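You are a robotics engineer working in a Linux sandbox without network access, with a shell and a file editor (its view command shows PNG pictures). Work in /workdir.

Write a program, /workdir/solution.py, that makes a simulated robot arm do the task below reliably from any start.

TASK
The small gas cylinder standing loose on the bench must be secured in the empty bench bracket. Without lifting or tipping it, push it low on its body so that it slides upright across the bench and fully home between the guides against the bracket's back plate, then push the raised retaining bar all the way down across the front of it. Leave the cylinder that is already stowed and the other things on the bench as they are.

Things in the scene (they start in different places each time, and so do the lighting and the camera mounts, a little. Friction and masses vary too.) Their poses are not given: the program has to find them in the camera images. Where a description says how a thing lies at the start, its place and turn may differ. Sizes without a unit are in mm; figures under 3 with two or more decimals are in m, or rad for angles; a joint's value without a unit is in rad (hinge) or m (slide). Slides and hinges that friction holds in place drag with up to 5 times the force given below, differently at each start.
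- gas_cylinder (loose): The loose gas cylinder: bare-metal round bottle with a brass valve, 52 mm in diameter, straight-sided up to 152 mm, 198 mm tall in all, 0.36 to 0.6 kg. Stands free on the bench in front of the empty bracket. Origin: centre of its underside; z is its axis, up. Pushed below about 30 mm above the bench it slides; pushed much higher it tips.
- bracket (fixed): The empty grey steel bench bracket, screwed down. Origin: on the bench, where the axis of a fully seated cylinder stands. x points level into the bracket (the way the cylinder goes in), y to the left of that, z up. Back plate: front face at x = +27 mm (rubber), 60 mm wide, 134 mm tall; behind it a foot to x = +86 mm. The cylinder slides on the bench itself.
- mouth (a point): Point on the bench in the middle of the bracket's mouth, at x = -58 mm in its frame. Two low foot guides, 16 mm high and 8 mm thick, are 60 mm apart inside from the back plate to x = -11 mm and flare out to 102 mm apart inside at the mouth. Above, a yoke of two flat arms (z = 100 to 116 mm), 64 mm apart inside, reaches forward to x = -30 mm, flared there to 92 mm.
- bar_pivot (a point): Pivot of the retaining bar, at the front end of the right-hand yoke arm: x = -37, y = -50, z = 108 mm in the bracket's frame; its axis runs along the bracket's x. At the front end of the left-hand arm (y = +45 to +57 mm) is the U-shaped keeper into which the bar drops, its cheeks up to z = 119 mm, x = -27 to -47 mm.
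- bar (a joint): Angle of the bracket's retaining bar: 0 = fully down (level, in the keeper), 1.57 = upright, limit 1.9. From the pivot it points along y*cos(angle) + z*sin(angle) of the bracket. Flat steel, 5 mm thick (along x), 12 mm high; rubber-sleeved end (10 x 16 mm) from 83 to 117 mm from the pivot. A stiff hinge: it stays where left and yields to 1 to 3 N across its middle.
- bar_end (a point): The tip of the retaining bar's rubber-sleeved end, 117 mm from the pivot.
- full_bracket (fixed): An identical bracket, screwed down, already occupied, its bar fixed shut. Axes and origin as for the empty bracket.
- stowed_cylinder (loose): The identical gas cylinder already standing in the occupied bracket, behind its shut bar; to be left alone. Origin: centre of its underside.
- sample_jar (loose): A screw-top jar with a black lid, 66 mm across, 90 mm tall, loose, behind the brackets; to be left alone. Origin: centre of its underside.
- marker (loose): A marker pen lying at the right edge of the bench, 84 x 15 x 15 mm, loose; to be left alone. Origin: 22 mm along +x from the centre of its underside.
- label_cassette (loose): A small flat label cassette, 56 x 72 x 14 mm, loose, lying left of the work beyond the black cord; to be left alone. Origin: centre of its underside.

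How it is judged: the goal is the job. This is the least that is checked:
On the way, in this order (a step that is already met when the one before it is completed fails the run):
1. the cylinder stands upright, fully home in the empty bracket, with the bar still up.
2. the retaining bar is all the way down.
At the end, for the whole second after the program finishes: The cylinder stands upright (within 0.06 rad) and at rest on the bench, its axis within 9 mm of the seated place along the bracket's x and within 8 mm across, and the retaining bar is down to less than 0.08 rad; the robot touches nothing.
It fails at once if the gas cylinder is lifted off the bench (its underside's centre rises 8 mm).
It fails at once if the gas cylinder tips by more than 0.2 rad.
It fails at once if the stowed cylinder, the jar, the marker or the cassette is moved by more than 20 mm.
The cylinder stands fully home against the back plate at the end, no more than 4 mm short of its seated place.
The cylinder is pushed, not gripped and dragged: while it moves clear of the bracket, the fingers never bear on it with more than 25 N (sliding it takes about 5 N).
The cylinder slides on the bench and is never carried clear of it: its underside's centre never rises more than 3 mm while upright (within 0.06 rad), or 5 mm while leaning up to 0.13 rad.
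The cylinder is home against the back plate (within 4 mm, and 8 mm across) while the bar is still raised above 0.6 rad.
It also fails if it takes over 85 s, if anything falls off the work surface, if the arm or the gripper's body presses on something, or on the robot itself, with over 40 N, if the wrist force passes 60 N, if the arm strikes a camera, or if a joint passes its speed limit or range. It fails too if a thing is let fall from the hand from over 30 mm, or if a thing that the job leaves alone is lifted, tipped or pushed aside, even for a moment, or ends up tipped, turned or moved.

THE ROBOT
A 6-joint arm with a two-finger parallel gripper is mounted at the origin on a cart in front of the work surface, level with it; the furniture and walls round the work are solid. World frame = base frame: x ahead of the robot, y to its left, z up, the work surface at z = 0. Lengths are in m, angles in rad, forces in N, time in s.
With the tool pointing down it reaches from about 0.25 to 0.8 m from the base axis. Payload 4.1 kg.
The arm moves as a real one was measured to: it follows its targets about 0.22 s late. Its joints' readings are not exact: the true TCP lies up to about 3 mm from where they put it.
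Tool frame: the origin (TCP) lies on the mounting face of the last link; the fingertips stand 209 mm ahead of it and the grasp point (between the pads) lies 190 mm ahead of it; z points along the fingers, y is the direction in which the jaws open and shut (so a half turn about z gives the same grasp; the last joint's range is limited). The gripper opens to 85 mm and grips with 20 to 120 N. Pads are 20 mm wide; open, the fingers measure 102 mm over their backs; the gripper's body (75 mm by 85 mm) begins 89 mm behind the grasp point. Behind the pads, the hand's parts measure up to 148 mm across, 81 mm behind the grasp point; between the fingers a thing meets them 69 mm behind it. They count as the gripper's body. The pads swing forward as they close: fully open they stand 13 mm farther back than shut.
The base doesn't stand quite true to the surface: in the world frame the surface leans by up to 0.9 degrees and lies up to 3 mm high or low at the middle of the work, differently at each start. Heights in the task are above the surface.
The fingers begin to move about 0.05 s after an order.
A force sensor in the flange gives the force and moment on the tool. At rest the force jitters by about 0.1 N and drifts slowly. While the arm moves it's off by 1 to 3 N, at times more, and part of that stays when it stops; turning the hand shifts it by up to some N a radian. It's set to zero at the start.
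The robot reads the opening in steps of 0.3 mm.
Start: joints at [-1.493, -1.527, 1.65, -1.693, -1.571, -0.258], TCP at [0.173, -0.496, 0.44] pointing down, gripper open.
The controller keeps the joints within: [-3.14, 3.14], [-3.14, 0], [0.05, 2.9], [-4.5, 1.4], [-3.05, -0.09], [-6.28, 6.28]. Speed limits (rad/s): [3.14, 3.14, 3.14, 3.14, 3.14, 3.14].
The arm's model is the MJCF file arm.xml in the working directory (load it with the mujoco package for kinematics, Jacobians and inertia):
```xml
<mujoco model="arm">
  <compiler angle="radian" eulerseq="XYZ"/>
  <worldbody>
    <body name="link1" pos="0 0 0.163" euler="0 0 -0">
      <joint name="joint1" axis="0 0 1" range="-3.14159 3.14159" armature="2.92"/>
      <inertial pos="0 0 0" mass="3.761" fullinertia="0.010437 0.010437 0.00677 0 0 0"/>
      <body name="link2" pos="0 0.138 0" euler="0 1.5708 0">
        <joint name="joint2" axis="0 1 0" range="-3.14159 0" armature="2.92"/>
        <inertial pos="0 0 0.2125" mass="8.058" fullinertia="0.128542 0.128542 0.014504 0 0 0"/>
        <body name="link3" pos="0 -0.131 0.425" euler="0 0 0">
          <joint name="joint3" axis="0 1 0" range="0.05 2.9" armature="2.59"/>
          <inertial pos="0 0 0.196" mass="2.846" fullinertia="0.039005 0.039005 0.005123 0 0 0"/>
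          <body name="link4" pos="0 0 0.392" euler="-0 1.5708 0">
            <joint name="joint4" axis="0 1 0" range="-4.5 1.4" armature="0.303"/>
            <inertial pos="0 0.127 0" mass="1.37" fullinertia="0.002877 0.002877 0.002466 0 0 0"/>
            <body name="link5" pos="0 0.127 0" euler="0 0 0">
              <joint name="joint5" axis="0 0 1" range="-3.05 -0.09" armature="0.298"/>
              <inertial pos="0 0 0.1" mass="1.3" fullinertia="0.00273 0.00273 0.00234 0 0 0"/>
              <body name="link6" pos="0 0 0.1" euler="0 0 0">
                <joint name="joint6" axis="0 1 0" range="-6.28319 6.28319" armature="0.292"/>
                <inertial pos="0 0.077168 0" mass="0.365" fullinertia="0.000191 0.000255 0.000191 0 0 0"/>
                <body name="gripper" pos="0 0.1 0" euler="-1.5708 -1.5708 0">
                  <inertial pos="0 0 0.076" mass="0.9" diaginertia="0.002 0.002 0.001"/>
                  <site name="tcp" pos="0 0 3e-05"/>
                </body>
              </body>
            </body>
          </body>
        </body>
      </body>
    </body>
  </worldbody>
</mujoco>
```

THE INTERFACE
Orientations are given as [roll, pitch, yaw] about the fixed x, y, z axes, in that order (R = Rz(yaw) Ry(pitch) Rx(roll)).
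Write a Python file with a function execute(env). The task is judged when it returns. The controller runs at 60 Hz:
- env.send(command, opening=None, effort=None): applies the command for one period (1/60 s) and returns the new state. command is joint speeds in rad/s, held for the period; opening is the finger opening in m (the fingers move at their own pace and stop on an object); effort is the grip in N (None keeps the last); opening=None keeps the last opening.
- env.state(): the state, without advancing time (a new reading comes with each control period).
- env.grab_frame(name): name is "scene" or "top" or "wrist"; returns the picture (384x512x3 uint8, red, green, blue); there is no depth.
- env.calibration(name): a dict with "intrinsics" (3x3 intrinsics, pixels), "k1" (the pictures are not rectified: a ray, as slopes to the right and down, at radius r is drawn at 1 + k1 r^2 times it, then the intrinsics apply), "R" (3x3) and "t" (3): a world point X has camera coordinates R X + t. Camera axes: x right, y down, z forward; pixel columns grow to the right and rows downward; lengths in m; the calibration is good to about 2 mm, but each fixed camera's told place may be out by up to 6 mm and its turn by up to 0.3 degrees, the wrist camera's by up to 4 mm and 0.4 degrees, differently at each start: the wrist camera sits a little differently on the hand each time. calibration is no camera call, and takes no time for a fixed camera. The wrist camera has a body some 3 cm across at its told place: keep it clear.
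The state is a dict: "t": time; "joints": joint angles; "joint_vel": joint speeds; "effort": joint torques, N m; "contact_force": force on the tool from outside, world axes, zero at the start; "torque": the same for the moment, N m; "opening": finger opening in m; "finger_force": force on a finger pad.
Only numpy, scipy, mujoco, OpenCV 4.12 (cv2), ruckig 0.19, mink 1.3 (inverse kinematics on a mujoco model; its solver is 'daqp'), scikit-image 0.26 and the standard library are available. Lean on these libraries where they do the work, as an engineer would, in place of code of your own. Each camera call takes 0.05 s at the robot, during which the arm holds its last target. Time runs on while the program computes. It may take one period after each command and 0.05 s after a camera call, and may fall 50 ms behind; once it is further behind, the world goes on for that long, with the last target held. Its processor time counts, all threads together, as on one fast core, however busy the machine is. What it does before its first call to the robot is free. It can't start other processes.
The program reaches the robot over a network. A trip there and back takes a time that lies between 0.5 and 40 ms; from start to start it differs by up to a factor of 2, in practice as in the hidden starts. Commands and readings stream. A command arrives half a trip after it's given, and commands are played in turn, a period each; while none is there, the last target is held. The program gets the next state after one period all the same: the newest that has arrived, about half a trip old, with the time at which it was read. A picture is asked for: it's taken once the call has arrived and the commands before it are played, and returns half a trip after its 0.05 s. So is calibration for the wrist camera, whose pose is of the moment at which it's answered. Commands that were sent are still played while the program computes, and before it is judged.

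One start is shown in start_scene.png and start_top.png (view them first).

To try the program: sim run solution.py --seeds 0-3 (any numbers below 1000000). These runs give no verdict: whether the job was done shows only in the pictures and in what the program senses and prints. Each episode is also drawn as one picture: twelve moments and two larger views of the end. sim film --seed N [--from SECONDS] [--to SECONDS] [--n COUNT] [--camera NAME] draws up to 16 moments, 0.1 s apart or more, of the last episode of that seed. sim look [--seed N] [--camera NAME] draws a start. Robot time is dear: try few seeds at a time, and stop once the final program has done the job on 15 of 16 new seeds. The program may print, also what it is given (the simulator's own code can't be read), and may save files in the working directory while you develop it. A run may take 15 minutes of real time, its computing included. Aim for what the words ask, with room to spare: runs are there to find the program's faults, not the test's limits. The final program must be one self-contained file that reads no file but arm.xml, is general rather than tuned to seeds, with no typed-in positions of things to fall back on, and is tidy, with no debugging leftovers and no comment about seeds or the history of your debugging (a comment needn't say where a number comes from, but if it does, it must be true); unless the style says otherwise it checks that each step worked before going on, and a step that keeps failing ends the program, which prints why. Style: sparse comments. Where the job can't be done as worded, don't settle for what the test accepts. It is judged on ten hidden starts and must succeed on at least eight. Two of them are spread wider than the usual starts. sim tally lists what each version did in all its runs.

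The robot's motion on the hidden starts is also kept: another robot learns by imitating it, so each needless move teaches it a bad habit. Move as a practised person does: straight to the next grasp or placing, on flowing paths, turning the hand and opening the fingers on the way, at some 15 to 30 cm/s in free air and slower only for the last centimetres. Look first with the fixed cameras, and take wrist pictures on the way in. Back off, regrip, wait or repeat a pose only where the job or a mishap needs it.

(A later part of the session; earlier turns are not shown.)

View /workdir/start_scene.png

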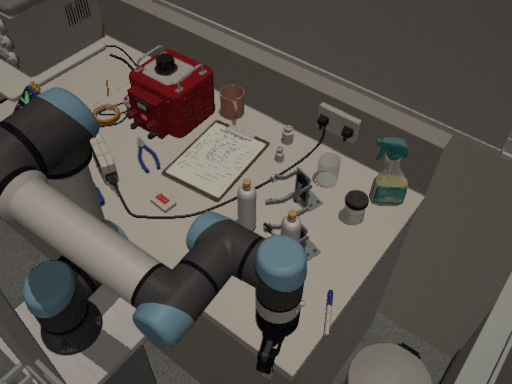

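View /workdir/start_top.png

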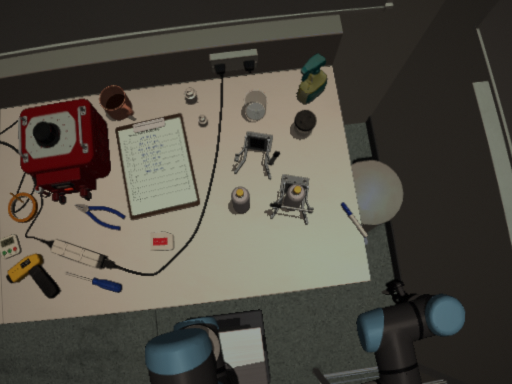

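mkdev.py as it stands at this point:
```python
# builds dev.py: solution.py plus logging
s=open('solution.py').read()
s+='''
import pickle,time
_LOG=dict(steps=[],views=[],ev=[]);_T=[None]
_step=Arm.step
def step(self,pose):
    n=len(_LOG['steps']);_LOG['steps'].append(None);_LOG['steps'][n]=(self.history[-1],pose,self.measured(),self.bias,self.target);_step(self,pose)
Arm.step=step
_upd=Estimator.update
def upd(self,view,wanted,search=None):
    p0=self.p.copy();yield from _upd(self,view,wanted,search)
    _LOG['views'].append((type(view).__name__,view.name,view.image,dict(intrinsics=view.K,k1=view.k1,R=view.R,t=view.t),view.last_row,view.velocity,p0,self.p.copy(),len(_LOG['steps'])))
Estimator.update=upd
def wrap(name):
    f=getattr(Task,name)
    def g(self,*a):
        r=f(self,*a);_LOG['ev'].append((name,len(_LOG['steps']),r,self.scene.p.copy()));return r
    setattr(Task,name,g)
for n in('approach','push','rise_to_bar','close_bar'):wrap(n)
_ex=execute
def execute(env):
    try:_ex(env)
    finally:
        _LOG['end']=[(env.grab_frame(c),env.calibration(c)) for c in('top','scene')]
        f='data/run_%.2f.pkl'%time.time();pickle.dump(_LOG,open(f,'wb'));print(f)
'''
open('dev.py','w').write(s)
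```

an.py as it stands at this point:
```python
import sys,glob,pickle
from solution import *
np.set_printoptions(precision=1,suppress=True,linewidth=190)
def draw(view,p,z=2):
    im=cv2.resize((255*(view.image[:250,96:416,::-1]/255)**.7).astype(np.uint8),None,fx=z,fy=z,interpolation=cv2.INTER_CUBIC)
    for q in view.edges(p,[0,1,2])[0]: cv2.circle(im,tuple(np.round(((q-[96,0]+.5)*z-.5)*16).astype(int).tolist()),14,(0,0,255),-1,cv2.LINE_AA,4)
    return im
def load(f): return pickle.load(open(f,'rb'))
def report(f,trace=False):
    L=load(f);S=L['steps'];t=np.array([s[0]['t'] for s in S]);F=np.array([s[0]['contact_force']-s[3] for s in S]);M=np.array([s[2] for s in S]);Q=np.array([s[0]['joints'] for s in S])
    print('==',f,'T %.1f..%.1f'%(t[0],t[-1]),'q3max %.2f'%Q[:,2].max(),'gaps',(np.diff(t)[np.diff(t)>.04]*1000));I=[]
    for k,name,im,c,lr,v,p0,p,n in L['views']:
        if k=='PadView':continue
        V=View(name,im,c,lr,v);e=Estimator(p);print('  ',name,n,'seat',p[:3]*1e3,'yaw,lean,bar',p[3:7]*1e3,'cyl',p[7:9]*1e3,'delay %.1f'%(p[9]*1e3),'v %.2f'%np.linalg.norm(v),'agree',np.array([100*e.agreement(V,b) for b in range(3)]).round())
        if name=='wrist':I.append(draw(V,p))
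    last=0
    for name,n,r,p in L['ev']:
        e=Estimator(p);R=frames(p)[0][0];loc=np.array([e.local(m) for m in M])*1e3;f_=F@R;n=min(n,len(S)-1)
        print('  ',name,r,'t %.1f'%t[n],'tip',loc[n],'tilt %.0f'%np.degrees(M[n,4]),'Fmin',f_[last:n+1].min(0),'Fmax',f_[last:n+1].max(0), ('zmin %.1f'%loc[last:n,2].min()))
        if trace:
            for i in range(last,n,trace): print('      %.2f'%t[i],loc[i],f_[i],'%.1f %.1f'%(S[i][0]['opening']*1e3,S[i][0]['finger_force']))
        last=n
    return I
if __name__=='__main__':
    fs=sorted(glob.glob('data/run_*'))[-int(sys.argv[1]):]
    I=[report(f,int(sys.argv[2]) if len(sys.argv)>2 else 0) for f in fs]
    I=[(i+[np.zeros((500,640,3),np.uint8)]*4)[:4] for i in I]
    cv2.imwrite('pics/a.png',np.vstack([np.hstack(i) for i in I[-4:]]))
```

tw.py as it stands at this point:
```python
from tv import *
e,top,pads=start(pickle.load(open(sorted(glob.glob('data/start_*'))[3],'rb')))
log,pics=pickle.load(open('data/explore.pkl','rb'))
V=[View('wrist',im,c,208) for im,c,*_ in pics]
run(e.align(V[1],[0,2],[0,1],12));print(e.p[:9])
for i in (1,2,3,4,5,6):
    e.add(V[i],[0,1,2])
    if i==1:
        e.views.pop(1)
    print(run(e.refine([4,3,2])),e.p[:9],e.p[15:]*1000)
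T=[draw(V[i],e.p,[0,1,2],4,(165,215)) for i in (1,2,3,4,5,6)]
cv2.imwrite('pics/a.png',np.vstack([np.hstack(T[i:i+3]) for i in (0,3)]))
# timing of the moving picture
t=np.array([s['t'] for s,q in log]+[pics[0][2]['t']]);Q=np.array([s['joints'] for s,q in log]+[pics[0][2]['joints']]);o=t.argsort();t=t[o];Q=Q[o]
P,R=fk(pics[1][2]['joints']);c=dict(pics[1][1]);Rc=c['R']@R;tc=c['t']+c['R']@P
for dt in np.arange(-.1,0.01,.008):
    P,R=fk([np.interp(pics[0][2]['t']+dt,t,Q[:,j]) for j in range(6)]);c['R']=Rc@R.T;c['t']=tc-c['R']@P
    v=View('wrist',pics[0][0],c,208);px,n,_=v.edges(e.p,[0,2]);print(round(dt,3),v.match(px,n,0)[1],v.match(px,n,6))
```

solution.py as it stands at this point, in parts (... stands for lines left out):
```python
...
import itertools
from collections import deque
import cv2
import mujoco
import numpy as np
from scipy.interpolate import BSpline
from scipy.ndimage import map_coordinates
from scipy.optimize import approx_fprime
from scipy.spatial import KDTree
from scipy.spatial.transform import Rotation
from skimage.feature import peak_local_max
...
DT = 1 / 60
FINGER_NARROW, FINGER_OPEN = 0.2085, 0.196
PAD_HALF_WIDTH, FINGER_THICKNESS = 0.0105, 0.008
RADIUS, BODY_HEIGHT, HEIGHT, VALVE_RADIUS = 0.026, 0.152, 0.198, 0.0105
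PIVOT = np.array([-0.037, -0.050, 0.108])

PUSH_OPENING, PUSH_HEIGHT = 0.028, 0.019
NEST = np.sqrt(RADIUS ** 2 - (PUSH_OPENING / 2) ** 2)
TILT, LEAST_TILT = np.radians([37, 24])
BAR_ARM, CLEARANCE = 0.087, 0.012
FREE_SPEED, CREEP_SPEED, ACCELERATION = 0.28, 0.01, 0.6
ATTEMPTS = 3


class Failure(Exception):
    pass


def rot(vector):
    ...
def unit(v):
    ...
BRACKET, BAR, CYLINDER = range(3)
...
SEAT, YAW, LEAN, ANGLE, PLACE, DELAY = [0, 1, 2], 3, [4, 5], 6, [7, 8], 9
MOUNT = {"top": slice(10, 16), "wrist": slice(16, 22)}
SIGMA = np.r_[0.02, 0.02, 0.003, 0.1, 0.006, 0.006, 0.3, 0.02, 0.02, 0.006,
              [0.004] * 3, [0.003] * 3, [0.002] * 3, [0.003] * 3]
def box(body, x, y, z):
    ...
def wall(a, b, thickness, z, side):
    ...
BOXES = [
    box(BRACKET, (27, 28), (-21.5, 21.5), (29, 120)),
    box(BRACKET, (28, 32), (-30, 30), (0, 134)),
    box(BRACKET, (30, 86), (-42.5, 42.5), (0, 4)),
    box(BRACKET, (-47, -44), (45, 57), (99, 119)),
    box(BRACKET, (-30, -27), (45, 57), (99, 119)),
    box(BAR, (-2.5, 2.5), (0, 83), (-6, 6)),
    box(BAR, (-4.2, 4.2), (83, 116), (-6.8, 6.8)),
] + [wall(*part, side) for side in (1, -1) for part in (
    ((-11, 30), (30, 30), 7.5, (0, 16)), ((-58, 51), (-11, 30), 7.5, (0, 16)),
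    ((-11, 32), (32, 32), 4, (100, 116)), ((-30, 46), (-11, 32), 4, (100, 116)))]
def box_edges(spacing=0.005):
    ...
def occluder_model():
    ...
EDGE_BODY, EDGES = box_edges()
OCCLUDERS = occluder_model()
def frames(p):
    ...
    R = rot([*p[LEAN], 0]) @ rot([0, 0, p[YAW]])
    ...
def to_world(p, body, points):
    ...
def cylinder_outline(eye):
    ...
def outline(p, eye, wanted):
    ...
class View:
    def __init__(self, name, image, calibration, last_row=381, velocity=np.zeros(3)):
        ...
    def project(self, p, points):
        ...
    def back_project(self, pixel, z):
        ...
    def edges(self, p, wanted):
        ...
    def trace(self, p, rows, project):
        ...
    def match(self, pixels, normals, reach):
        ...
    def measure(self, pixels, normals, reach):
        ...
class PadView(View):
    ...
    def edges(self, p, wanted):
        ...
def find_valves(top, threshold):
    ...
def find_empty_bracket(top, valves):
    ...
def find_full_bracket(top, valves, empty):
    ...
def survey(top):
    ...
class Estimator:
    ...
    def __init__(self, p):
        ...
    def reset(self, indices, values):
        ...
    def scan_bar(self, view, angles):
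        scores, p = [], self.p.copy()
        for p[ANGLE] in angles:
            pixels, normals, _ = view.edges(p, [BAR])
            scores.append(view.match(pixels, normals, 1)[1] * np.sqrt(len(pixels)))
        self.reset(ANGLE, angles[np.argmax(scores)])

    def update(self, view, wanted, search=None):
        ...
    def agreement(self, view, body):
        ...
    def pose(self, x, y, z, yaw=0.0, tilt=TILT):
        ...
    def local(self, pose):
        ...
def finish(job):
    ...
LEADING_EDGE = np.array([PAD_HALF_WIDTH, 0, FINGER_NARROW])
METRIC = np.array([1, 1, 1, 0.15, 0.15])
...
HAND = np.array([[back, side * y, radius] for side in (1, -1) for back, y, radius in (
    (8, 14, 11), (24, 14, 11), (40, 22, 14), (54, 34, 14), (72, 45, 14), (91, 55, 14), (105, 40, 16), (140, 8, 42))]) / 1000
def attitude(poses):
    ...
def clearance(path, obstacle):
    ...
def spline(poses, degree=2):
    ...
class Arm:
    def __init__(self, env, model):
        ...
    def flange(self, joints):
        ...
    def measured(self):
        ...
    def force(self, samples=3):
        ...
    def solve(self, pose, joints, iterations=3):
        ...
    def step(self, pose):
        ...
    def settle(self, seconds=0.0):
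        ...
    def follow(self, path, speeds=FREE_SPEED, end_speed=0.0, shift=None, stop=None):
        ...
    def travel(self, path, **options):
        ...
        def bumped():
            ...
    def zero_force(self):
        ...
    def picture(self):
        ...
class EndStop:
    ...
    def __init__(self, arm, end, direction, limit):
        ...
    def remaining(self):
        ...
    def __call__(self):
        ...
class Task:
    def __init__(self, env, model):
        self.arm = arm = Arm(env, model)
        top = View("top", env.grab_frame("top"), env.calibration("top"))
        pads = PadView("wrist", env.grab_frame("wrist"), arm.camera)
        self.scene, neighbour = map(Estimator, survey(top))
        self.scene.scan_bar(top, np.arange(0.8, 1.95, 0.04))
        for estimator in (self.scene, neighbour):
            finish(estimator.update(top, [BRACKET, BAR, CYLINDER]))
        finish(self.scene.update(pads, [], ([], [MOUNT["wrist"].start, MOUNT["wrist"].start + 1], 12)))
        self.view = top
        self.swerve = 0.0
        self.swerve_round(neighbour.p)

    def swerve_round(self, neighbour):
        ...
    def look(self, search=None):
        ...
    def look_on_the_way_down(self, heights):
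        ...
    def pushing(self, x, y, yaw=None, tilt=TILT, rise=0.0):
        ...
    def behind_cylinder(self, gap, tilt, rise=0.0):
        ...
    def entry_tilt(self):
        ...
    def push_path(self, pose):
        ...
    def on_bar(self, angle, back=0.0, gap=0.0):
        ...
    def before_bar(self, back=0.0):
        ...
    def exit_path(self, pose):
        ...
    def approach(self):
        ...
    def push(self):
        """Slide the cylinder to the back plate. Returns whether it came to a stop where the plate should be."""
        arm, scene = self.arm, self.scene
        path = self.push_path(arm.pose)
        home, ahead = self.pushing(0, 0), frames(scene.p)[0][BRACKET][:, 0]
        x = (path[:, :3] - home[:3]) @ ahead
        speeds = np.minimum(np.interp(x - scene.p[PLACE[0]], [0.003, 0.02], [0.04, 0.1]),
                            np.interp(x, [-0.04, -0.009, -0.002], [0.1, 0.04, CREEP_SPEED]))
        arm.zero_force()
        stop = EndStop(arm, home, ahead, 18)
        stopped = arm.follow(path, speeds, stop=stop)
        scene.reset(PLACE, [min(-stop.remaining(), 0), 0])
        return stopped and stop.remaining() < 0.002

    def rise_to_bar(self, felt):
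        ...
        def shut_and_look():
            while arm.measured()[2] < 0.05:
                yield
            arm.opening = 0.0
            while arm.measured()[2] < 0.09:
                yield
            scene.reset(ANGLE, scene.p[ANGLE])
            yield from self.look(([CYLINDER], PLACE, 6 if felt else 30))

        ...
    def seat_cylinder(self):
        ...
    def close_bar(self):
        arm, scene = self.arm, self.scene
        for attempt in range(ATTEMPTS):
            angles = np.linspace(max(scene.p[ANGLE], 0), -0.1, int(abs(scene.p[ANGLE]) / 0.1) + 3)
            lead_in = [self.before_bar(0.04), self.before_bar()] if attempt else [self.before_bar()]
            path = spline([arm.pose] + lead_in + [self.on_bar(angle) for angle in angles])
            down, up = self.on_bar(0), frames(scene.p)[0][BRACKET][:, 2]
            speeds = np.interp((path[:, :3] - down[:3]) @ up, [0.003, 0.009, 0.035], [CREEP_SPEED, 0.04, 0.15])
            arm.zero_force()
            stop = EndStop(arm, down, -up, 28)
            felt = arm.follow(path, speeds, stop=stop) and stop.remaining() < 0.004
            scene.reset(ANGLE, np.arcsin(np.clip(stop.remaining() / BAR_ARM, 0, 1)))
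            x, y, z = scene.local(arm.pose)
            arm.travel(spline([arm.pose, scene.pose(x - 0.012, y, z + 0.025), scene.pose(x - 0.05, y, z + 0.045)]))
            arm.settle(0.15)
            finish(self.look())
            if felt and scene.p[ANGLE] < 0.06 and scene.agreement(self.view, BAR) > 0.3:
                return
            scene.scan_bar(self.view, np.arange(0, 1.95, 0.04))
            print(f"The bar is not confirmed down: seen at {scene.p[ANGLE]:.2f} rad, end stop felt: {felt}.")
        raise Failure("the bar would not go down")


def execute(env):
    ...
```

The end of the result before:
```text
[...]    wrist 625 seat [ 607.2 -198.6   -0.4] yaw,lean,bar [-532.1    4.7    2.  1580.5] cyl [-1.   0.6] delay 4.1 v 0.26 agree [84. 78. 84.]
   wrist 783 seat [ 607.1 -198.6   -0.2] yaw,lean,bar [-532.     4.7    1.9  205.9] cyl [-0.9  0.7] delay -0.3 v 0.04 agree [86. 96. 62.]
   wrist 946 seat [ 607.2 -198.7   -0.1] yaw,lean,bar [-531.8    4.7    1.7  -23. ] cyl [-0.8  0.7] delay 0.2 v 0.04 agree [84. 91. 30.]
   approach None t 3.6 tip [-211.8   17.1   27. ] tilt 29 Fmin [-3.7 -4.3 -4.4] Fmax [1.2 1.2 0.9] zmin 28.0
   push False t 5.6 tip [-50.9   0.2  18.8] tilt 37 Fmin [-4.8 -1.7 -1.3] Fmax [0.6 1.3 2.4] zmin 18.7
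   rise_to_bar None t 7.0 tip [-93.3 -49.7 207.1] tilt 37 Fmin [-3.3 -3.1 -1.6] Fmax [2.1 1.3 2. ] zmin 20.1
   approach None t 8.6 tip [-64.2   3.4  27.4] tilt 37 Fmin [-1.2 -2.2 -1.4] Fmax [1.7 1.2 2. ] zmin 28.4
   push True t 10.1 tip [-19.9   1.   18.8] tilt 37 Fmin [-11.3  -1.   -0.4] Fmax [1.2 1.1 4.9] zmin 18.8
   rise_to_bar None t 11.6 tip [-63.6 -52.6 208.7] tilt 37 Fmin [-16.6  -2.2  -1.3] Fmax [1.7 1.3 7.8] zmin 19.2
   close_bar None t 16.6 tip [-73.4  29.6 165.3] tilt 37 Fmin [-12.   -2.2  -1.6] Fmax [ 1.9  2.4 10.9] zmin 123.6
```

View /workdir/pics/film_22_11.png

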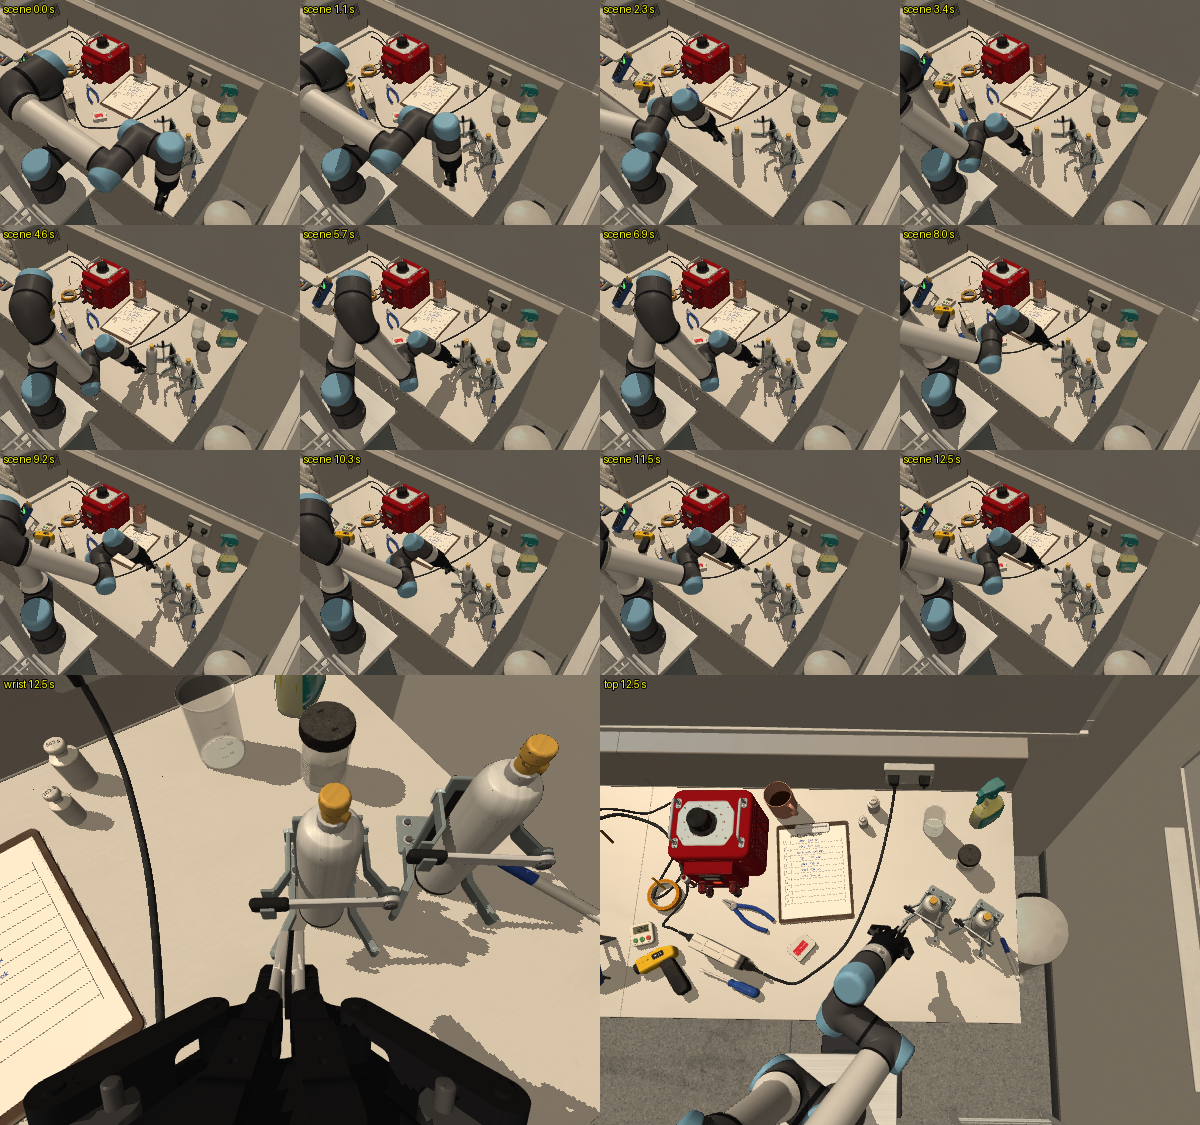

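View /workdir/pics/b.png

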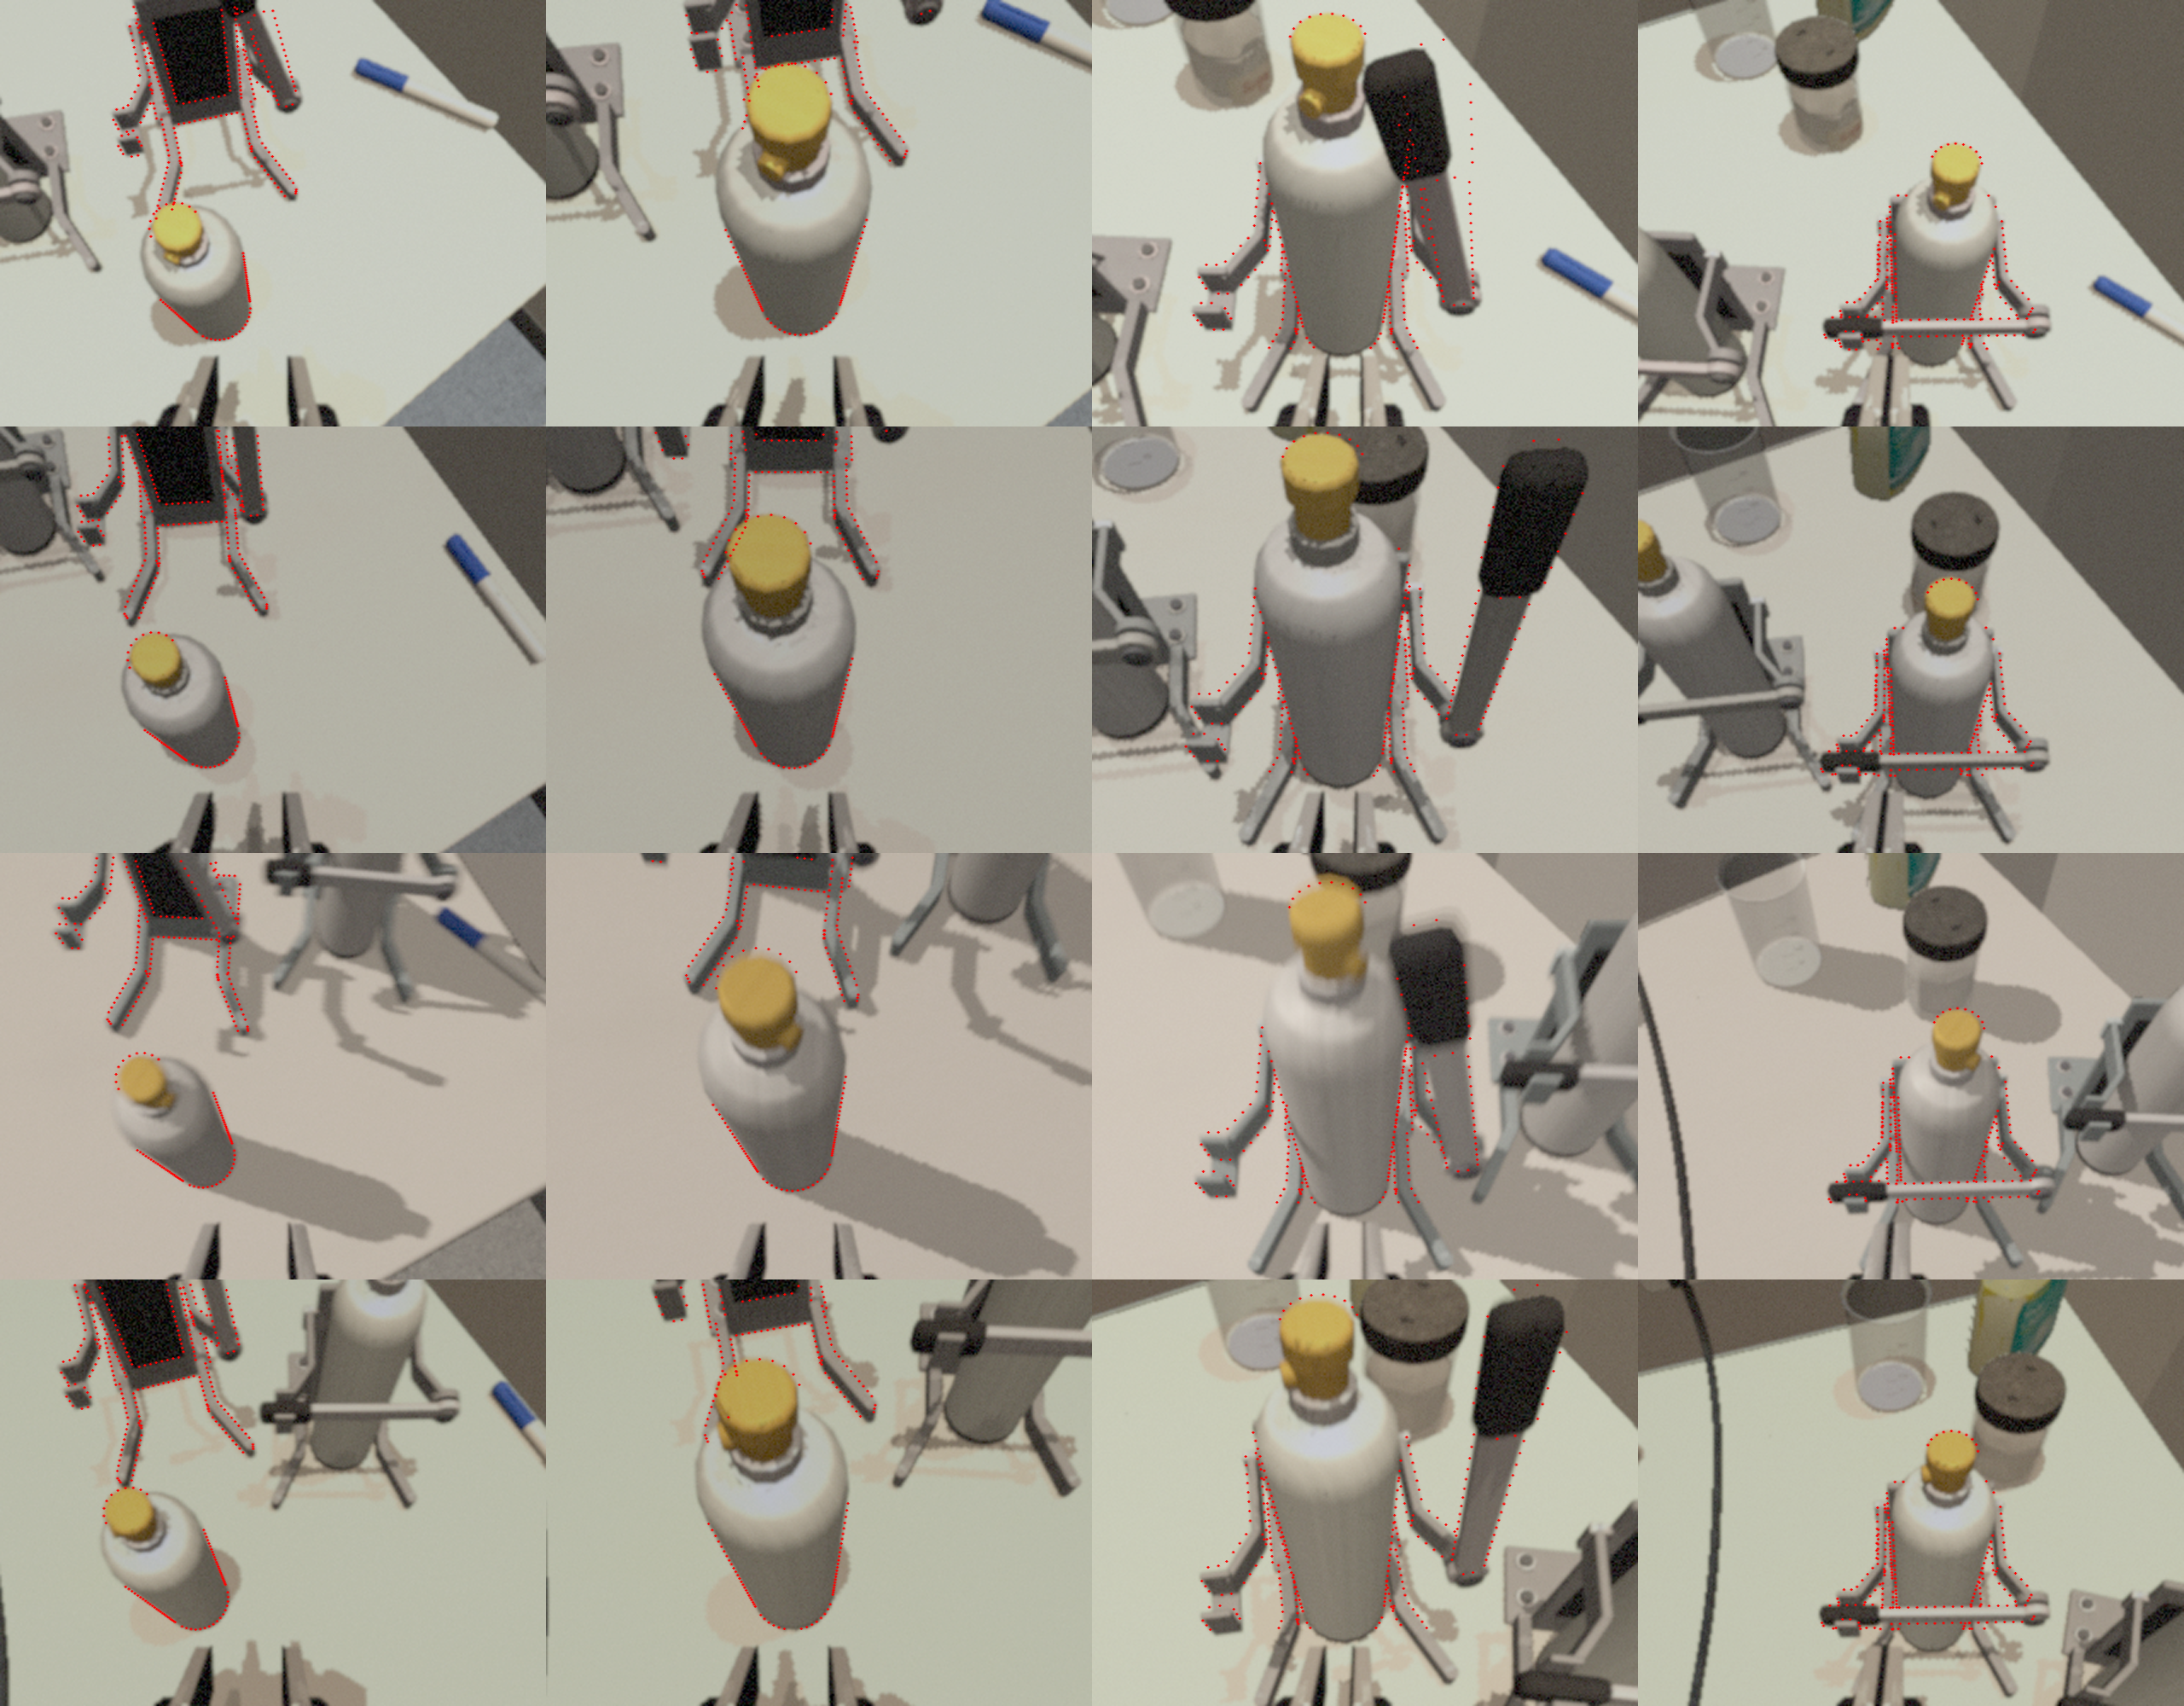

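```bash
cd /workdir; python - <<'E'
s=open('solution.py').read()
def rep(a,b):
    global s
    assert s.count(a)==1,a
    s=s.replace(a,b)
rep('''            scores.append(view.match(pixels, normals, 1)[1] * np.sqrt(len(pixels)))
''','''            scores.append(view.match(pixels, normals, 1)[1] * np.sqrt(len(pixels)))
            if len(scores) % 10 == 0:
                yield
''')
rep("        self.scene.scan_bar(top, np.arange(0.8, 1.95, 0.04))","        finish(self.scene.scan_bar(top, np.arange(0.8, 1.95, 0.03)))")
rep('''            scene.reset(ANGLE, scene.p[ANGLE])
            yield from self.look(([CYLINDER], PLACE, 6 if felt else 30))
''','''            self.view = arm.picture()
            yield from scene.scan_bar(self.view, scene.p[ANGLE] + np.arange(-0.3, 0.3, 0.015))
            yield from scene.update(self.view, [BRACKET, BAR, CYLINDER], ([CYLINDER], PLACE, 6 if felt else 30))
''')
rep('''            felt = arm.follow(path, speeds, stop=stop) and stop.remaining() < 0.004
            scene.reset(ANGLE, np.arcsin(np.clip(stop.remaining() / BAR_ARM, 0, 1)))
''','''            stopped = arm.follow(path, speeds, stop=stop)
            felt = stopped and stop.remaining() < 0.004
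            scene.reset(ANGLE, min(np.abs(angles), key=lambda angle: np.linalg.norm(self.on_bar(angle) - arm.pose)))
''')
rep('''            scene.scan_bar(self.view, np.arange(0, 1.95, 0.04))
''','''            if not stopped or scene.agreement(self.view, BAR) < 0.5:
                finish(scene.scan_bar(self.view, np.arange(0, 1.95, 0.02)))
''')
open('solution.py','w').write(s)
E
cat > replay.py <<'E'
from an import *
import time
I=[]
for f in sorted(glob.glob('data/run_*')):
    L=load(f);W=[v for v in L['views'] if v[0]=='View' and v[1]=='wrist']
    k,name,im,c,lr,v,p0,p,n=W[2];V=View(name,im,c,lr,v);o=[]
    for err in(-.15,0,.15):
        q=p0.copy();q[ANGLE]+=err;e=Estimator(q);e.covariance*=.02;t=time.process_time()
        finish(e.scan_bar(V,q[ANGLE]+np.arange(-.3,.3,.015)));t=time.process_time()-t;e.reset(PLACE,q[PLACE]);finish(e.update(V,[0,1,2],([2],PLACE,6)));o.append('%.3f'%e.p[ANGLE])
    print('%.3f'%p[ANGLE],o,'%.2f %.3f'%(e.agreement(V,1),t));I.append(draw(V,e.p))
cv2.imwrite('pics/a.png',np.vstack([np.hstack(I[i:i+3]) for i in(1,4,7)]))
E
python replay.py
```

View /workdir/pics/part_0_8.png

```text
1.614 ['1.612', '1.612', '1.612'] 0.78 0.020
1.585 ['1.580', '1.580', '1.580'] 0.82 0.020
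1.718 ['1.727', '1.727', '1.727'] 0.78 0.020
1.464 ['1.462', '1.462', '1.462'] 0.88 0.020
1.291 ['1.292', '1.292', '1.292'] 0.71 0.020
1.331 ['1.262', '1.262', '1.262'] 0.76 0.020
1.507 ['1.502', '1.502', '1.502'] 0.84 0.020
1.320 ['1.313', '1.313', '1.313'] 0.64 0.020
1.476 ['1.471', '1.471', '1.471'] 0.86 0.020
1.573 ['1.571', '1.571', '1.571'] 0.93 0.020
```

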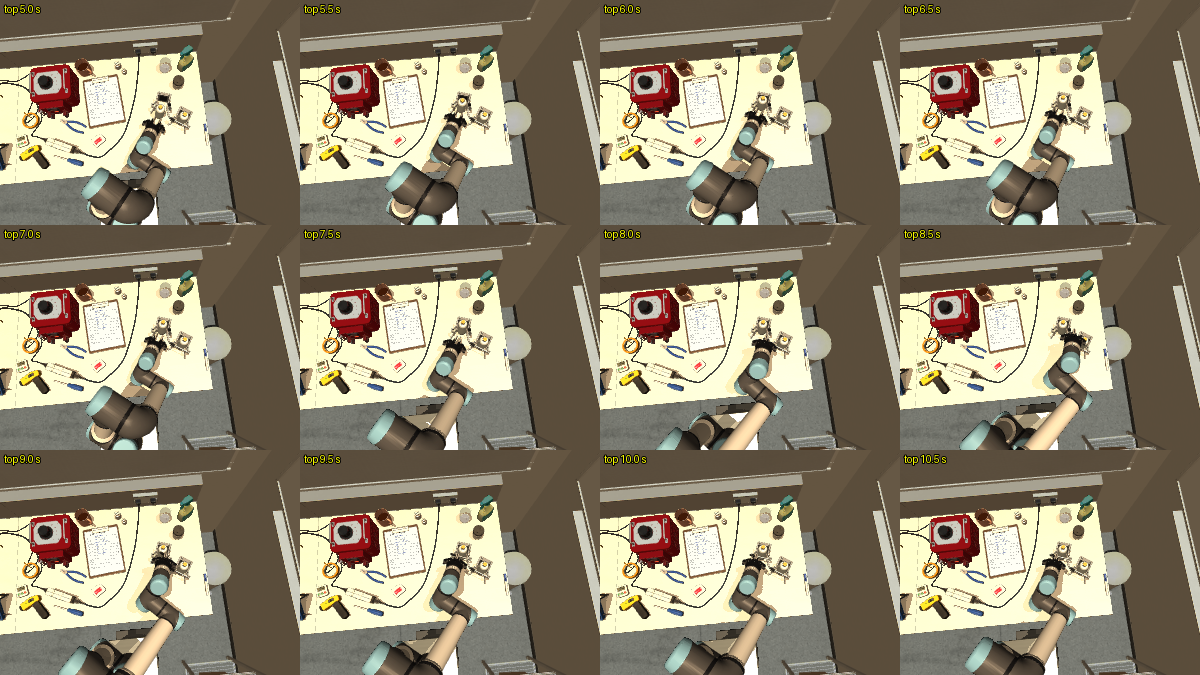

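```bash
cd /workdir; sed -i 's/scene.p\[ANGLE\] + np.arange(-0.3, 0.3, 0.015)/RAISED_ANGLES/; s/np.arange(0.8, 1.95, 0.03)/RAISED_ANGLES[::2]/; s/^ATTEMPTS = 3/RAISED_ANGLES = np.arange(0.8, 1.93, 0.015)\nATTEMPTS = 3/' solution.py; sed -i 's/q\[ANGLE\]+np.arange(-.3,.3,.015)/RAISED_ANGLES/' replay.py; python replay.py; python mkdev.py; cp dev.py fault.py; cat >> fault.py <<'E'
_call=EndStop.__call__;_done=set()
def call(self):
    if self.limit==28 and not _done and self.remaining()<0.04: _done.add(1);return True
    return _call(self)
EndStop.__call__=call
E
sim run fault.py --seeds 2;python an.py 1; sed -n '/^# -* motion/,$p' solution.py; awk 'length>130' solution.py
```

```text
1.614 ['1.612', '1.612', '1.612'] 0.78 0.038
1.585 ['1.580', '1.580', '1.580'] 0.82 0.039
1.718 ['1.726', '1.726', '1.726'] 0.64 0.037
1.464 ['1.462', '1.462', '1.462'] 0.88 0.037
1.291 ['1.293', '1.293', '1.293'] 0.69 0.038
1.331 ['1.261', '1.261', '1.261'] 0.71 0.038
1.507 ['1.502', '1.502', '1.502'] 0.84 0.037
1.320 ['1.313', '1.313', '1.313'] 0.66 0.038
1.476 ['1.471', '1.471', '1.471'] 0.86 0.038
1.573 ['1.571', '1.571', '1.571'] 0.93 0.036
seed 2: ran (14.0 s, 0.2 s of it while the program computed)
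  peaks (forces smoothed over 0.04 s; joint_speed as a share of its limit): {'wrist_N': 18.48, 'joint_speed': 0.37}
  printed:
    The bar is not confirmed down: seen at 0.31 rad, end stop felt: False.
    Done: the cylinder is home and the bar is down.
    data/run_1799214894.02.pkl
seed 2 drawn, picture: /workdir/pics/film_24_2.png
1 run
== data/run_1799214894.02.pkl T 0.0..12.5 q3max 2.65 gaps [350.   83.3  83.4  83.3  83.3]
   top 0 seat [ 608.8 -212.7    0. ] yaw,lean,bar [-525.4   -1.5   -0.4 1316.7] cyl [-147.9   -5.3] delay 0.0 v 0.00 agree [81. 86. 93.]
   top 0 seat [ 597.1 -377.1    0. ] yaw,lean,bar [-376.5    1.5   -1.2  109.4] cyl [-0.7  0.1] delay 0.0 v 0.00 agree [78. 68. 37.]
   wrist 129 seat [ 607.3 -212.2   -4.1] yaw,lean,bar [-521.4    0.8    1.5 1311.1] cyl [-148.8   -7.4] delay -2.0 v 0.21 agree [81. 77. 93.]
   wrist 156 seat [ 608.3 -211.    -4. ] yaw,lean,bar [-516.4    2.3    2.  1306.2] cyl [-149.3   -7. ] delay 5.5 v 0.26 agree [90. 75. 95.]
   wrist 416 seat [ 607.2 -211.7   -4. ] yaw,lean,bar [-518.5    2.2    1.6 1313.8] cyl [-0.5  0.2] delay -0.5 v 0.26 agree [88. 62. 82.]
   wrist 545 seat [ 606.8 -212.1   -3.9] yaw,lean,bar [-518.4    3.1    0.9  310.2] cyl [-0.4  0.3] delay -0.3 v 0.04 agree [ 77. 100.  83.]
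   wrist 714 seat [ 606.8 -212.    -3.7] yaw,lean,bar [-518.     3.1    0.8  -24.6] cyl [-0.3  0.3] delay -0.1 v 0.04 agree [89. 76. 56.]
   approach None t 3.5 tip [-187.5   -9.    27.4] tilt 29 Fmin [-2.5 -1.9 -2.8] Fmax [1.6 3.1 2.4] zmin 28.5
   push True t 6.3 tip [-19.9   0.   18.6] tilt 37 Fmin [-10.6  -0.9  -1.2] Fmax [0.6 1.2 3.4] zmin 18.7
   rise_to_bar None t 7.7 tip [-64.5 -31.5 198.9] tilt 37 Fmin [-16.4  -1.   -2. ] Fmax [1.3 2.4 6.1] zmin 18.5
   close_bar None t 12.5 tip [-73.1  29.2 165.4] tilt 37 Fmin [-14.   -3.   -2.7] Fmax [ 2.3  2.3 14.3] zmin 123.8
# ---------------------------------------------------------------- motion

# A hand pose is x, y, z of the middle of the fingertips' leading edges, then yaw and forward tilt.
LEADING_EDGE = np.array([PAD_HALF_WIDTH, 0, FINGER_NARROW])
METRIC = np.array([1, 1, 1, 0.15, 0.15])

# Spheres round the hand at the pushing opening: distance behind the fingertips, sideways offset, radius.
HAND = np.array([[back, side * y, radius] for side in (1, -1) for back, y, radius in (
    (8, 14, 11), (24, 14, 11), (40, 22, 14), (54, 34, 14), (72, 45, 14), (91, 55, 14), (105, 40, 16), (140, 8, 42))]) / 1000


def attitude(poses):
    return Rotation.from_euler("ZYX", np.stack(np.broadcast_arrays(poses[..., 3], -poses[..., 4], np.pi), -1)).as_matrix()


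def clearance(path, obstacle):
    offsets = np.c_[np.full(len(HAND), -PAD_HALF_WIDTH), HAND[:, 1], -HAND[:, 0]]
    centres = path[:, None, :3] + np.einsum("nij,kj->nki", attitude(path), offsets)
    return (obstacle.query(centres)[0] - HAND[:, 2]).min()


def spline(poses, degree=2):
    degree = min(degree, len(poses) - 1)
    knots = np.r_[[0] * degree, np.linspace(0, 1, len(poses) - degree + 1), [1] * degree]
    return BSpline(knots, np.array(poses), degree)(np.linspace(0, 1, 300))


class Arm:
    def __init__(self, env, model):
        self.env, self.model, self.data = env, model, mujoco.MjData(model)
        self.history = deque([env.state()], 40)
        self.target = self.history[-1]["joints"].copy()
        self.pose, self.speed = self.measured(), 0.0
        self.opening = None
        self.bias = np.zeros(3)
        self.job = None
        position, R = self.flange(self.target)
        told = env.calibration("wrist")
        self.camera = {**told, "R": told["R"] @ R, "t": told["t"] + told["R"] @ position}

    def flange(self, joints):
        self.data.qpos[:] = joints
        mujoco.mj_kinematics(self.model, self.data)
        return self.data.site_xpos[0].copy(), self.data.site_xmat[0].reshape(3, 3).copy()

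    def measured(self):
        position, R = self.flange(self.history[-1]["joints"])
        return np.r_[position + R @ LEADING_EDGE, np.arctan2(R[1, 0], R[0, 0]), np.arcsin(R[2, 0])]

    def force(self, samples=3):
        return np.mean([state["contact_force"] for state in list(self.history)[-samples:]], 0) - self.bias

    def solve(self, pose, joints, iterations=3):
        wanted = attitude(pose)
        J = np.zeros((6, 6))
        for _ in range(iterations):
            position, R = self.flange(joints)
            mujoco.mj_comPos(self.model, self.data)
            mujoco.mj_jacSite(self.model, self.data, J[:3], J[3:], 0)
            error = np.r_[pose[:3] - wanted @ LEADING_EDGE - position, Rotation.from_matrix(wanted @ R.T).as_rotvec()]
            step = np.linalg.solve(J.T @ J + 1e-5 * np.eye(6), J.T @ error)
            joints = joints + step / max(1, np.abs(step).max() / 0.2)
        return joints

    def step(self, pose):
        limits = self.model.jnt_range
        joints = np.clip(self.solve(pose, self.target), limits[:, 0] + 0.03, limits[:, 1] - 0.03)
        velocity = (joints - self.target) / DT
        velocity /= max(1, np.abs(velocity).max() / 2.5)
        self.target, self.pose = self.target + velocity * DT, pose
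        self.history.append(self.env.send(velocity, self.opening, 100))
        if self.job and next(self.job, True):
            self.job = None

    def settle(self, seconds=0.0):
        """Stand for the given time and until the background job is done."""
        ticks = round(seconds / DT)
        while ticks > 0 or self.job:
            self.step(self.pose)
            ticks, self.speed = ticks - 1, 0.0

    def follow(self, path, speeds=FREE_SPEED, end_speed=0.0, shift=None, stop=None):
        """Move along a path, easing in the correction shift(). Returns True if stop() ended the move."""
        steps = np.diff(path, axis=0) * METRIC
        lengths = np.linalg.norm(steps, axis=1) + 1e-9
        along = np.r_[0, np.cumsum(lengths)]
        curvature = np.linalg.norm(np.diff(steps / lengths[:, None], axis=0), axis=1) / lengths[1:]
        limit = np.minimum(speeds, np.r_[FREE_SPEED, np.sqrt(ACCELERATION / (curvature + 1e-6)), end_speed])
        run_up = 2 * ACCELERATION * along
        squared = np.minimum.accumulate((limit ** 2 + run_up)[::-1])[::-1] - run_up
        done, offset = 0.0, np.zeros(5)
        while done < along[-1]:
            self.speed = min(np.sqrt(max(np.interp(done, along, squared), 0.005 ** 2)), self.speed + ACCELERATION * DT)
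            done += self.speed * DT
            if shift:
                offset += 0.12 * (shift() - offset)
            self.step(np.array([np.interp(done, along, column) for column in path.T]) + offset)
            if stop and stop():
                self.pose, self.speed = self.measured(), 0.0
                return True
        return False

    def travel(self, path, **options):
        """Follow a path through free air. The force of a contact that is just being left is let pass."""
        guarded_from = self.history[-1]["t"] + 0.4

        def bumped():
            return self.history[-1]["t"] > guarded_from and np.linalg.norm(self.force()) > 15

        if self.follow(path, stop=bumped, **options):
            back = path[max(np.linalg.norm(path - self.pose, axis=1).argmin() - 30, 0)]
            self.job = None
            self.follow(spline([self.pose, back]))
            raise Failure("the hand ran into something in what should be free air")

    def zero_force(self):
        self.bias = self.bias + self.force(10)

    def picture(self):
        """A wrist picture, placed by the joint readings of the moment at which it was taken."""
        image = self.env.grab_frame("wrist")
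        self.history.append(self.env.state())
        times, joints = (np.array([state[key] for state in self.history]) for key in ("t", "joints"))
        poses = [self.flange([np.interp(times[-1] - age, times, q) for q in joints.T]) for age in (0.058, 0.048)]
        (position, R), (later, _) = poses
        R = self.camera["R"] @ R.T
        tips = self.camera["intrinsics"] @ (self.camera["R"] @ LEADING_EDGE + self.camera["t"])
        return View("wrist", image, {**self.camera, "R": R, "t": self.camera["t"] - R @ position},
                    tips[1] / tips[2] - 10, (later - position) / 0.01)


class EndStop:
    """Fires when the force against the motion rises above the sliding drag near the expected end, or is too high."""

    def __init__(self, arm, end, direction, limit):
        self.arm, self.end, self.direction, self.limit = arm, end[:3], direction, limit
        self.drag = deque([0.0], 15)

    def remaining(self):
        return (self.end - self.arm.measured()[:3]) @ self.direction

    def __call__(self):
        force = self.arm.force(2)
        resistance = -force @ self.direction
        if self.remaining() > 0.005:
            self.drag.append(resistance)
        elif resistance > np.median(self.drag) + 6:
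            return True
        return np.linalg.norm(force) > self.limit


# ---------------------------------------------------------------- the job

class Task:
    def __init__(self, env, model):
        self.arm = arm = Arm(env, model)
        top = View("top", env.grab_frame("top"), env.calibration("top"))
        pads = PadView("wrist", env.grab_frame("wrist"), arm.camera)
        self.scene, neighbour = map(Estimator, survey(top))
        finish(self.scene.scan_bar(top, RAISED_ANGLES[::2]))
        for estimator in (self.scene, neighbour):
            finish(estimator.update(top, [BRACKET, BAR, CYLINDER]))
        finish(self.scene.update(pads, [], ([], [MOUNT["wrist"].start, MOUNT["wrist"].start + 1], 12)))
        self.view = top
        self.swerve = 0.0
        self.swerve_round(neighbour.p)

    def swerve_round(self, neighbour):
        """Turn the pushing hand away from the full bracket, as little as keeps the knuckles clear of it."""
        skin = [[RADIUS * np.cos(a), RADIUS * np.sin(a), z] for a in np.arange(0, 6.28, 0.3) for z in np.arange(0, 0.18, 0.01)]
        obstacle = KDTree(to_world(neighbour, np.r_[EDGE_BODY, [CYLINDER] * len(skin)], np.r_[EDGES[:, 0], skin]))
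        away, tilt, room = np.sign(self.scene.local(neighbour)[1]), self.entry_tilt(), {}
        for self.swerve in away * np.linspace(0, 0.25, 6):
            path = np.r_[self.push_path(self.behind_cylinder(0.03, tilt)), self.exit_path(self.pushing(0, 0))]
            room[self.swerve] = clearance(path[path[:, 2] < 0.15][::6], obstacle)
            if room[self.swerve] > CLEARANCE:
                break
        self.swerve = max(room, key=room.get)

    def look(self, search=None):
        self.view = self.arm.picture()
        yield from self.scene.update(self.view, [BRACKET, BAR, CYLINDER], search)

    def look_on_the_way_down(self, heights):
        for height in heights:
            while self.arm.measured()[2] > height:
                yield
            yield from self.look(([BRACKET, CYLINDER], SEAT[:2], 14) if self.view.name == "top" else None)

    def pushing(self, x, y, yaw=None, tilt=TILT, rise=0.0):
        """The hand pose that holds a cylinder at (x, y) between the fingertips."""
        yaw = self.swerve if yaw is None else yaw
        return self.scene.pose(x - NEST * np.cos(yaw), y - NEST * np.sin(yaw), PUSH_HEIGHT + rise, yaw, tilt)

    def behind_cylinder(self, gap, tilt, rise=0.0):
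        x, y = self.scene.p[PLACE]
        heading = np.arctan2(-y, max(-0.04 - x, 0.05))
        yaw = 0.6 * (heading + self.swerve)
        return self.pushing(x - gap * np.cos(heading), y - gap * np.sin(heading), yaw, tilt, rise)

    def entry_tilt(self):
        """Close to the base the hand starts steeper, so that the elbow need not fold too far."""
        joints = self.arm.target
        for tilt in np.linspace(TILT, LEAST_TILT, 6):
            joints = self.arm.solve(self.behind_cylinder(0.025, tilt), joints, 12)
            if joints[2] < 2.68:
                break
        return tilt

    def push_path(self, pose):
        start, tilt = self.scene.p[PLACE[0]], pose[4]
        marks = [x for x in (-0.045, -0.02) if x > start + 0.015] + [max(0.013, start + 0.012)]
        return spline([pose, self.behind_cylinder(0, tilt), self.behind_cylinder(-0.008, tilt)]
                      + [self.pushing(x, 0) for x in marks])

    def on_bar(self, angle, back=0.0, gap=0.0):
        """The hand pose in which the shut fingertips bear on the bar's sleeve, or stand back from or short of it."""
        # A raised bar is met near its end, which keeps the fingers above the stowed cylinder's valve.
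        arm, x = np.interp(angle, [1.0, 1.7], [BAR_ARM, 0.106]), np.interp(angle, [1.0, 1.4], [-0.030, -0.025])
        y, z = PIVOT[1:] + rot([angle, 0, 0])[1:, 1:] @ [arm, 0.008]
        overhang = x - (PIVOT[0] - 0.005)
        return self.scene.pose(x - back, y - FINGER_THICKNESS - gap * np.sin(angle),
                               z + overhang * np.tan(TILT) + gap * max(np.cos(angle), 0))

    def before_bar(self, back=0.0):
        return self.on_bar(self.scene.p[ANGLE], back, 0.014)

    def exit_path(self, pose):
        """Back out along the hand, rise, and come round to just in front of the raised bar."""
        x, y, z = self.scene.local(pose)
        back, aside = 0.04 * np.cos(self.swerve), 0.04 * np.sin(self.swerve)
        short = max(-NEST - x, 0)
        corner = self.scene.local(self.before_bar(short + 0.045))
        return spline([pose, self.scene.pose(x - back, y - aside, z, self.swerve),
                       self.scene.pose(x - 1.1 * back, y - 1.1 * aside, 0.13, self.swerve),
                       self.scene.pose(corner[0], 0.6 * corner[1], corner[2]), self.before_bar(short + 0.033)])

    def approach(self):
        arm, tilt = self.arm, self.entry_tilt()
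        entry = self.behind_cylinder(0.006, tilt)
        height = arm.pose[2] - entry[2]
        way = [(0.04, height), (0.025, 0.5 * height), (0.03, 0.0)]
        path = spline([arm.pose] + [self.behind_cylinder(gap, tilt, rise) for gap, rise in way] + [entry], 3)
        arm.opening = PUSH_OPENING
        arm.job = self.look_on_the_way_down([0.19, 0.11])
        arm.travel(path, speeds=np.interp(path[:, 2] - entry[2], [0.002, 0.06], [0.06, FREE_SPEED]), end_speed=0.04,
                   shift=lambda: self.behind_cylinder(0.006, tilt) - entry)
        arm.settle()
        for _ in range(ATTEMPTS):
            if self.scene.agreement(self.view, CYLINDER) > 0.4:
                return
            arm.settle(0.3)
            self.scene.reset(PLACE, self.scene.p[PLACE])
            finish(self.look(([CYLINDER], PLACE, 25)))
        raise Failure("the wrist camera does not confirm where the cylinder stands")

    def push(self):
        """Slide the cylinder to the back plate. Returns whether it came to a stop where the plate should be."""
        arm, scene = self.arm, self.scene
        path = self.push_path(arm.pose)
        home, ahead = self.pushing(0, 0), frames(scene.p)[0][BRACKET][:, 0]
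        x = (path[:, :3] - home[:3]) @ ahead
        speeds = np.minimum(np.interp(x - scene.p[PLACE[0]], [0.003, 0.02], [0.04, 0.1]),
                            np.interp(x, [-0.04, -0.009, -0.002], [0.1, 0.04, CREEP_SPEED]))
        arm.zero_force()
        stop = EndStop(arm, home, ahead, 18)
        stopped = arm.follow(path, speeds, stop=stop)
        scene.reset(PLACE, [min(-stop.remaining(), 0), 0])
        return stopped and stop.remaining() < 0.002

    def rise_to_bar(self, felt):
        arm, scene = self.arm, self.scene

        def shut_and_look():
            while arm.measured()[2] < 0.05:
                yield
            arm.opening = 0.0
            while arm.measured()[2] < 0.09:
                yield
            self.view = arm.picture()
            yield from scene.scan_bar(self.view, RAISED_ANGLES)
            yield from scene.update(self.view, [BRACKET, BAR, CYLINDER], ([CYLINDER], PLACE, 6 if felt else 30))

        planned = self.before_bar()
        arm.job = shut_and_look()
        arm.travel(self.exit_path(arm.pose), end_speed=0.1, shift=lambda: self.before_bar() - planned)
        arm.settle()

    def seat_cylinder(self):
        for _ in range(ATTEMPTS):
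            self.approach()
            felt = self.push()
            self.rise_to_bar(felt)
            x, y = self.scene.p[PLACE]
            if felt and x > -0.004 and abs(y) < 0.007:
                return
            print(f"The cylinder is not home: {-1000 * x:.0f} mm short, {1000 * y:.0f} mm across, end stop felt: {felt}.")
        raise Failure("the cylinder would not go home")

    def close_bar(self):
        arm, scene = self.arm, self.scene
        for attempt in range(ATTEMPTS):
            angles = np.linspace(max(scene.p[ANGLE], 0), -0.1, int(abs(scene.p[ANGLE]) / 0.1) + 3)
            lead_in = [self.before_bar(0.04), self.before_bar()] if attempt else [self.before_bar()]
            path = spline([arm.pose] + lead_in + [self.on_bar(angle) for angle in angles])
            down, up = self.on_bar(0), frames(scene.p)[0][BRACKET][:, 2]
            speeds = np.interp((path[:, :3] - down[:3]) @ up, [0.003, 0.009, 0.035], [CREEP_SPEED, 0.04, 0.15])
            arm.zero_force()
            stop = EndStop(arm, down, -up, 28)
            stopped = arm.follow(path, speeds, stop=stop)
            felt = stopped and stop.remaining() < 0.004
            scene.reset(ANGLE, min(np.abs(angles), key=lambda angle: np.linalg.norm(self.on_bar(angle) - arm.pose)))
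            x, y, z = scene.local(arm.pose)
            arm.travel(spline([arm.pose, scene.pose(x - 0.012, y, z + 0.025), scene.pose(x - 0.05, y, z + 0.045)]))
            arm.settle(0.15)
            finish(self.look())
            if felt and scene.p[ANGLE] < 0.06 and scene.agreement(self.view, BAR) > 0.3:
                return
            if not stopped or scene.agreement(self.view, BAR) < 0.5:
                finish(scene.scan_bar(self.view, np.arange(0, 1.95, 0.02)))
            print(f"The bar is not confirmed down: seen at {scene.p[ANGLE]:.2f} rad, end stop felt: {felt}.")
        raise Failure("the bar would not go down")


def execute(env):
    model = mujoco.MjModel.from_xml_path("arm.xml")
    try:
        task = Task(env, model)
        task.seat_cylinder()
        task.close_bar()
        print("Done: the cylinder is home and the bar is down.")
    except Failure as failure:
        print(f"Stopped: {failure}.")
```

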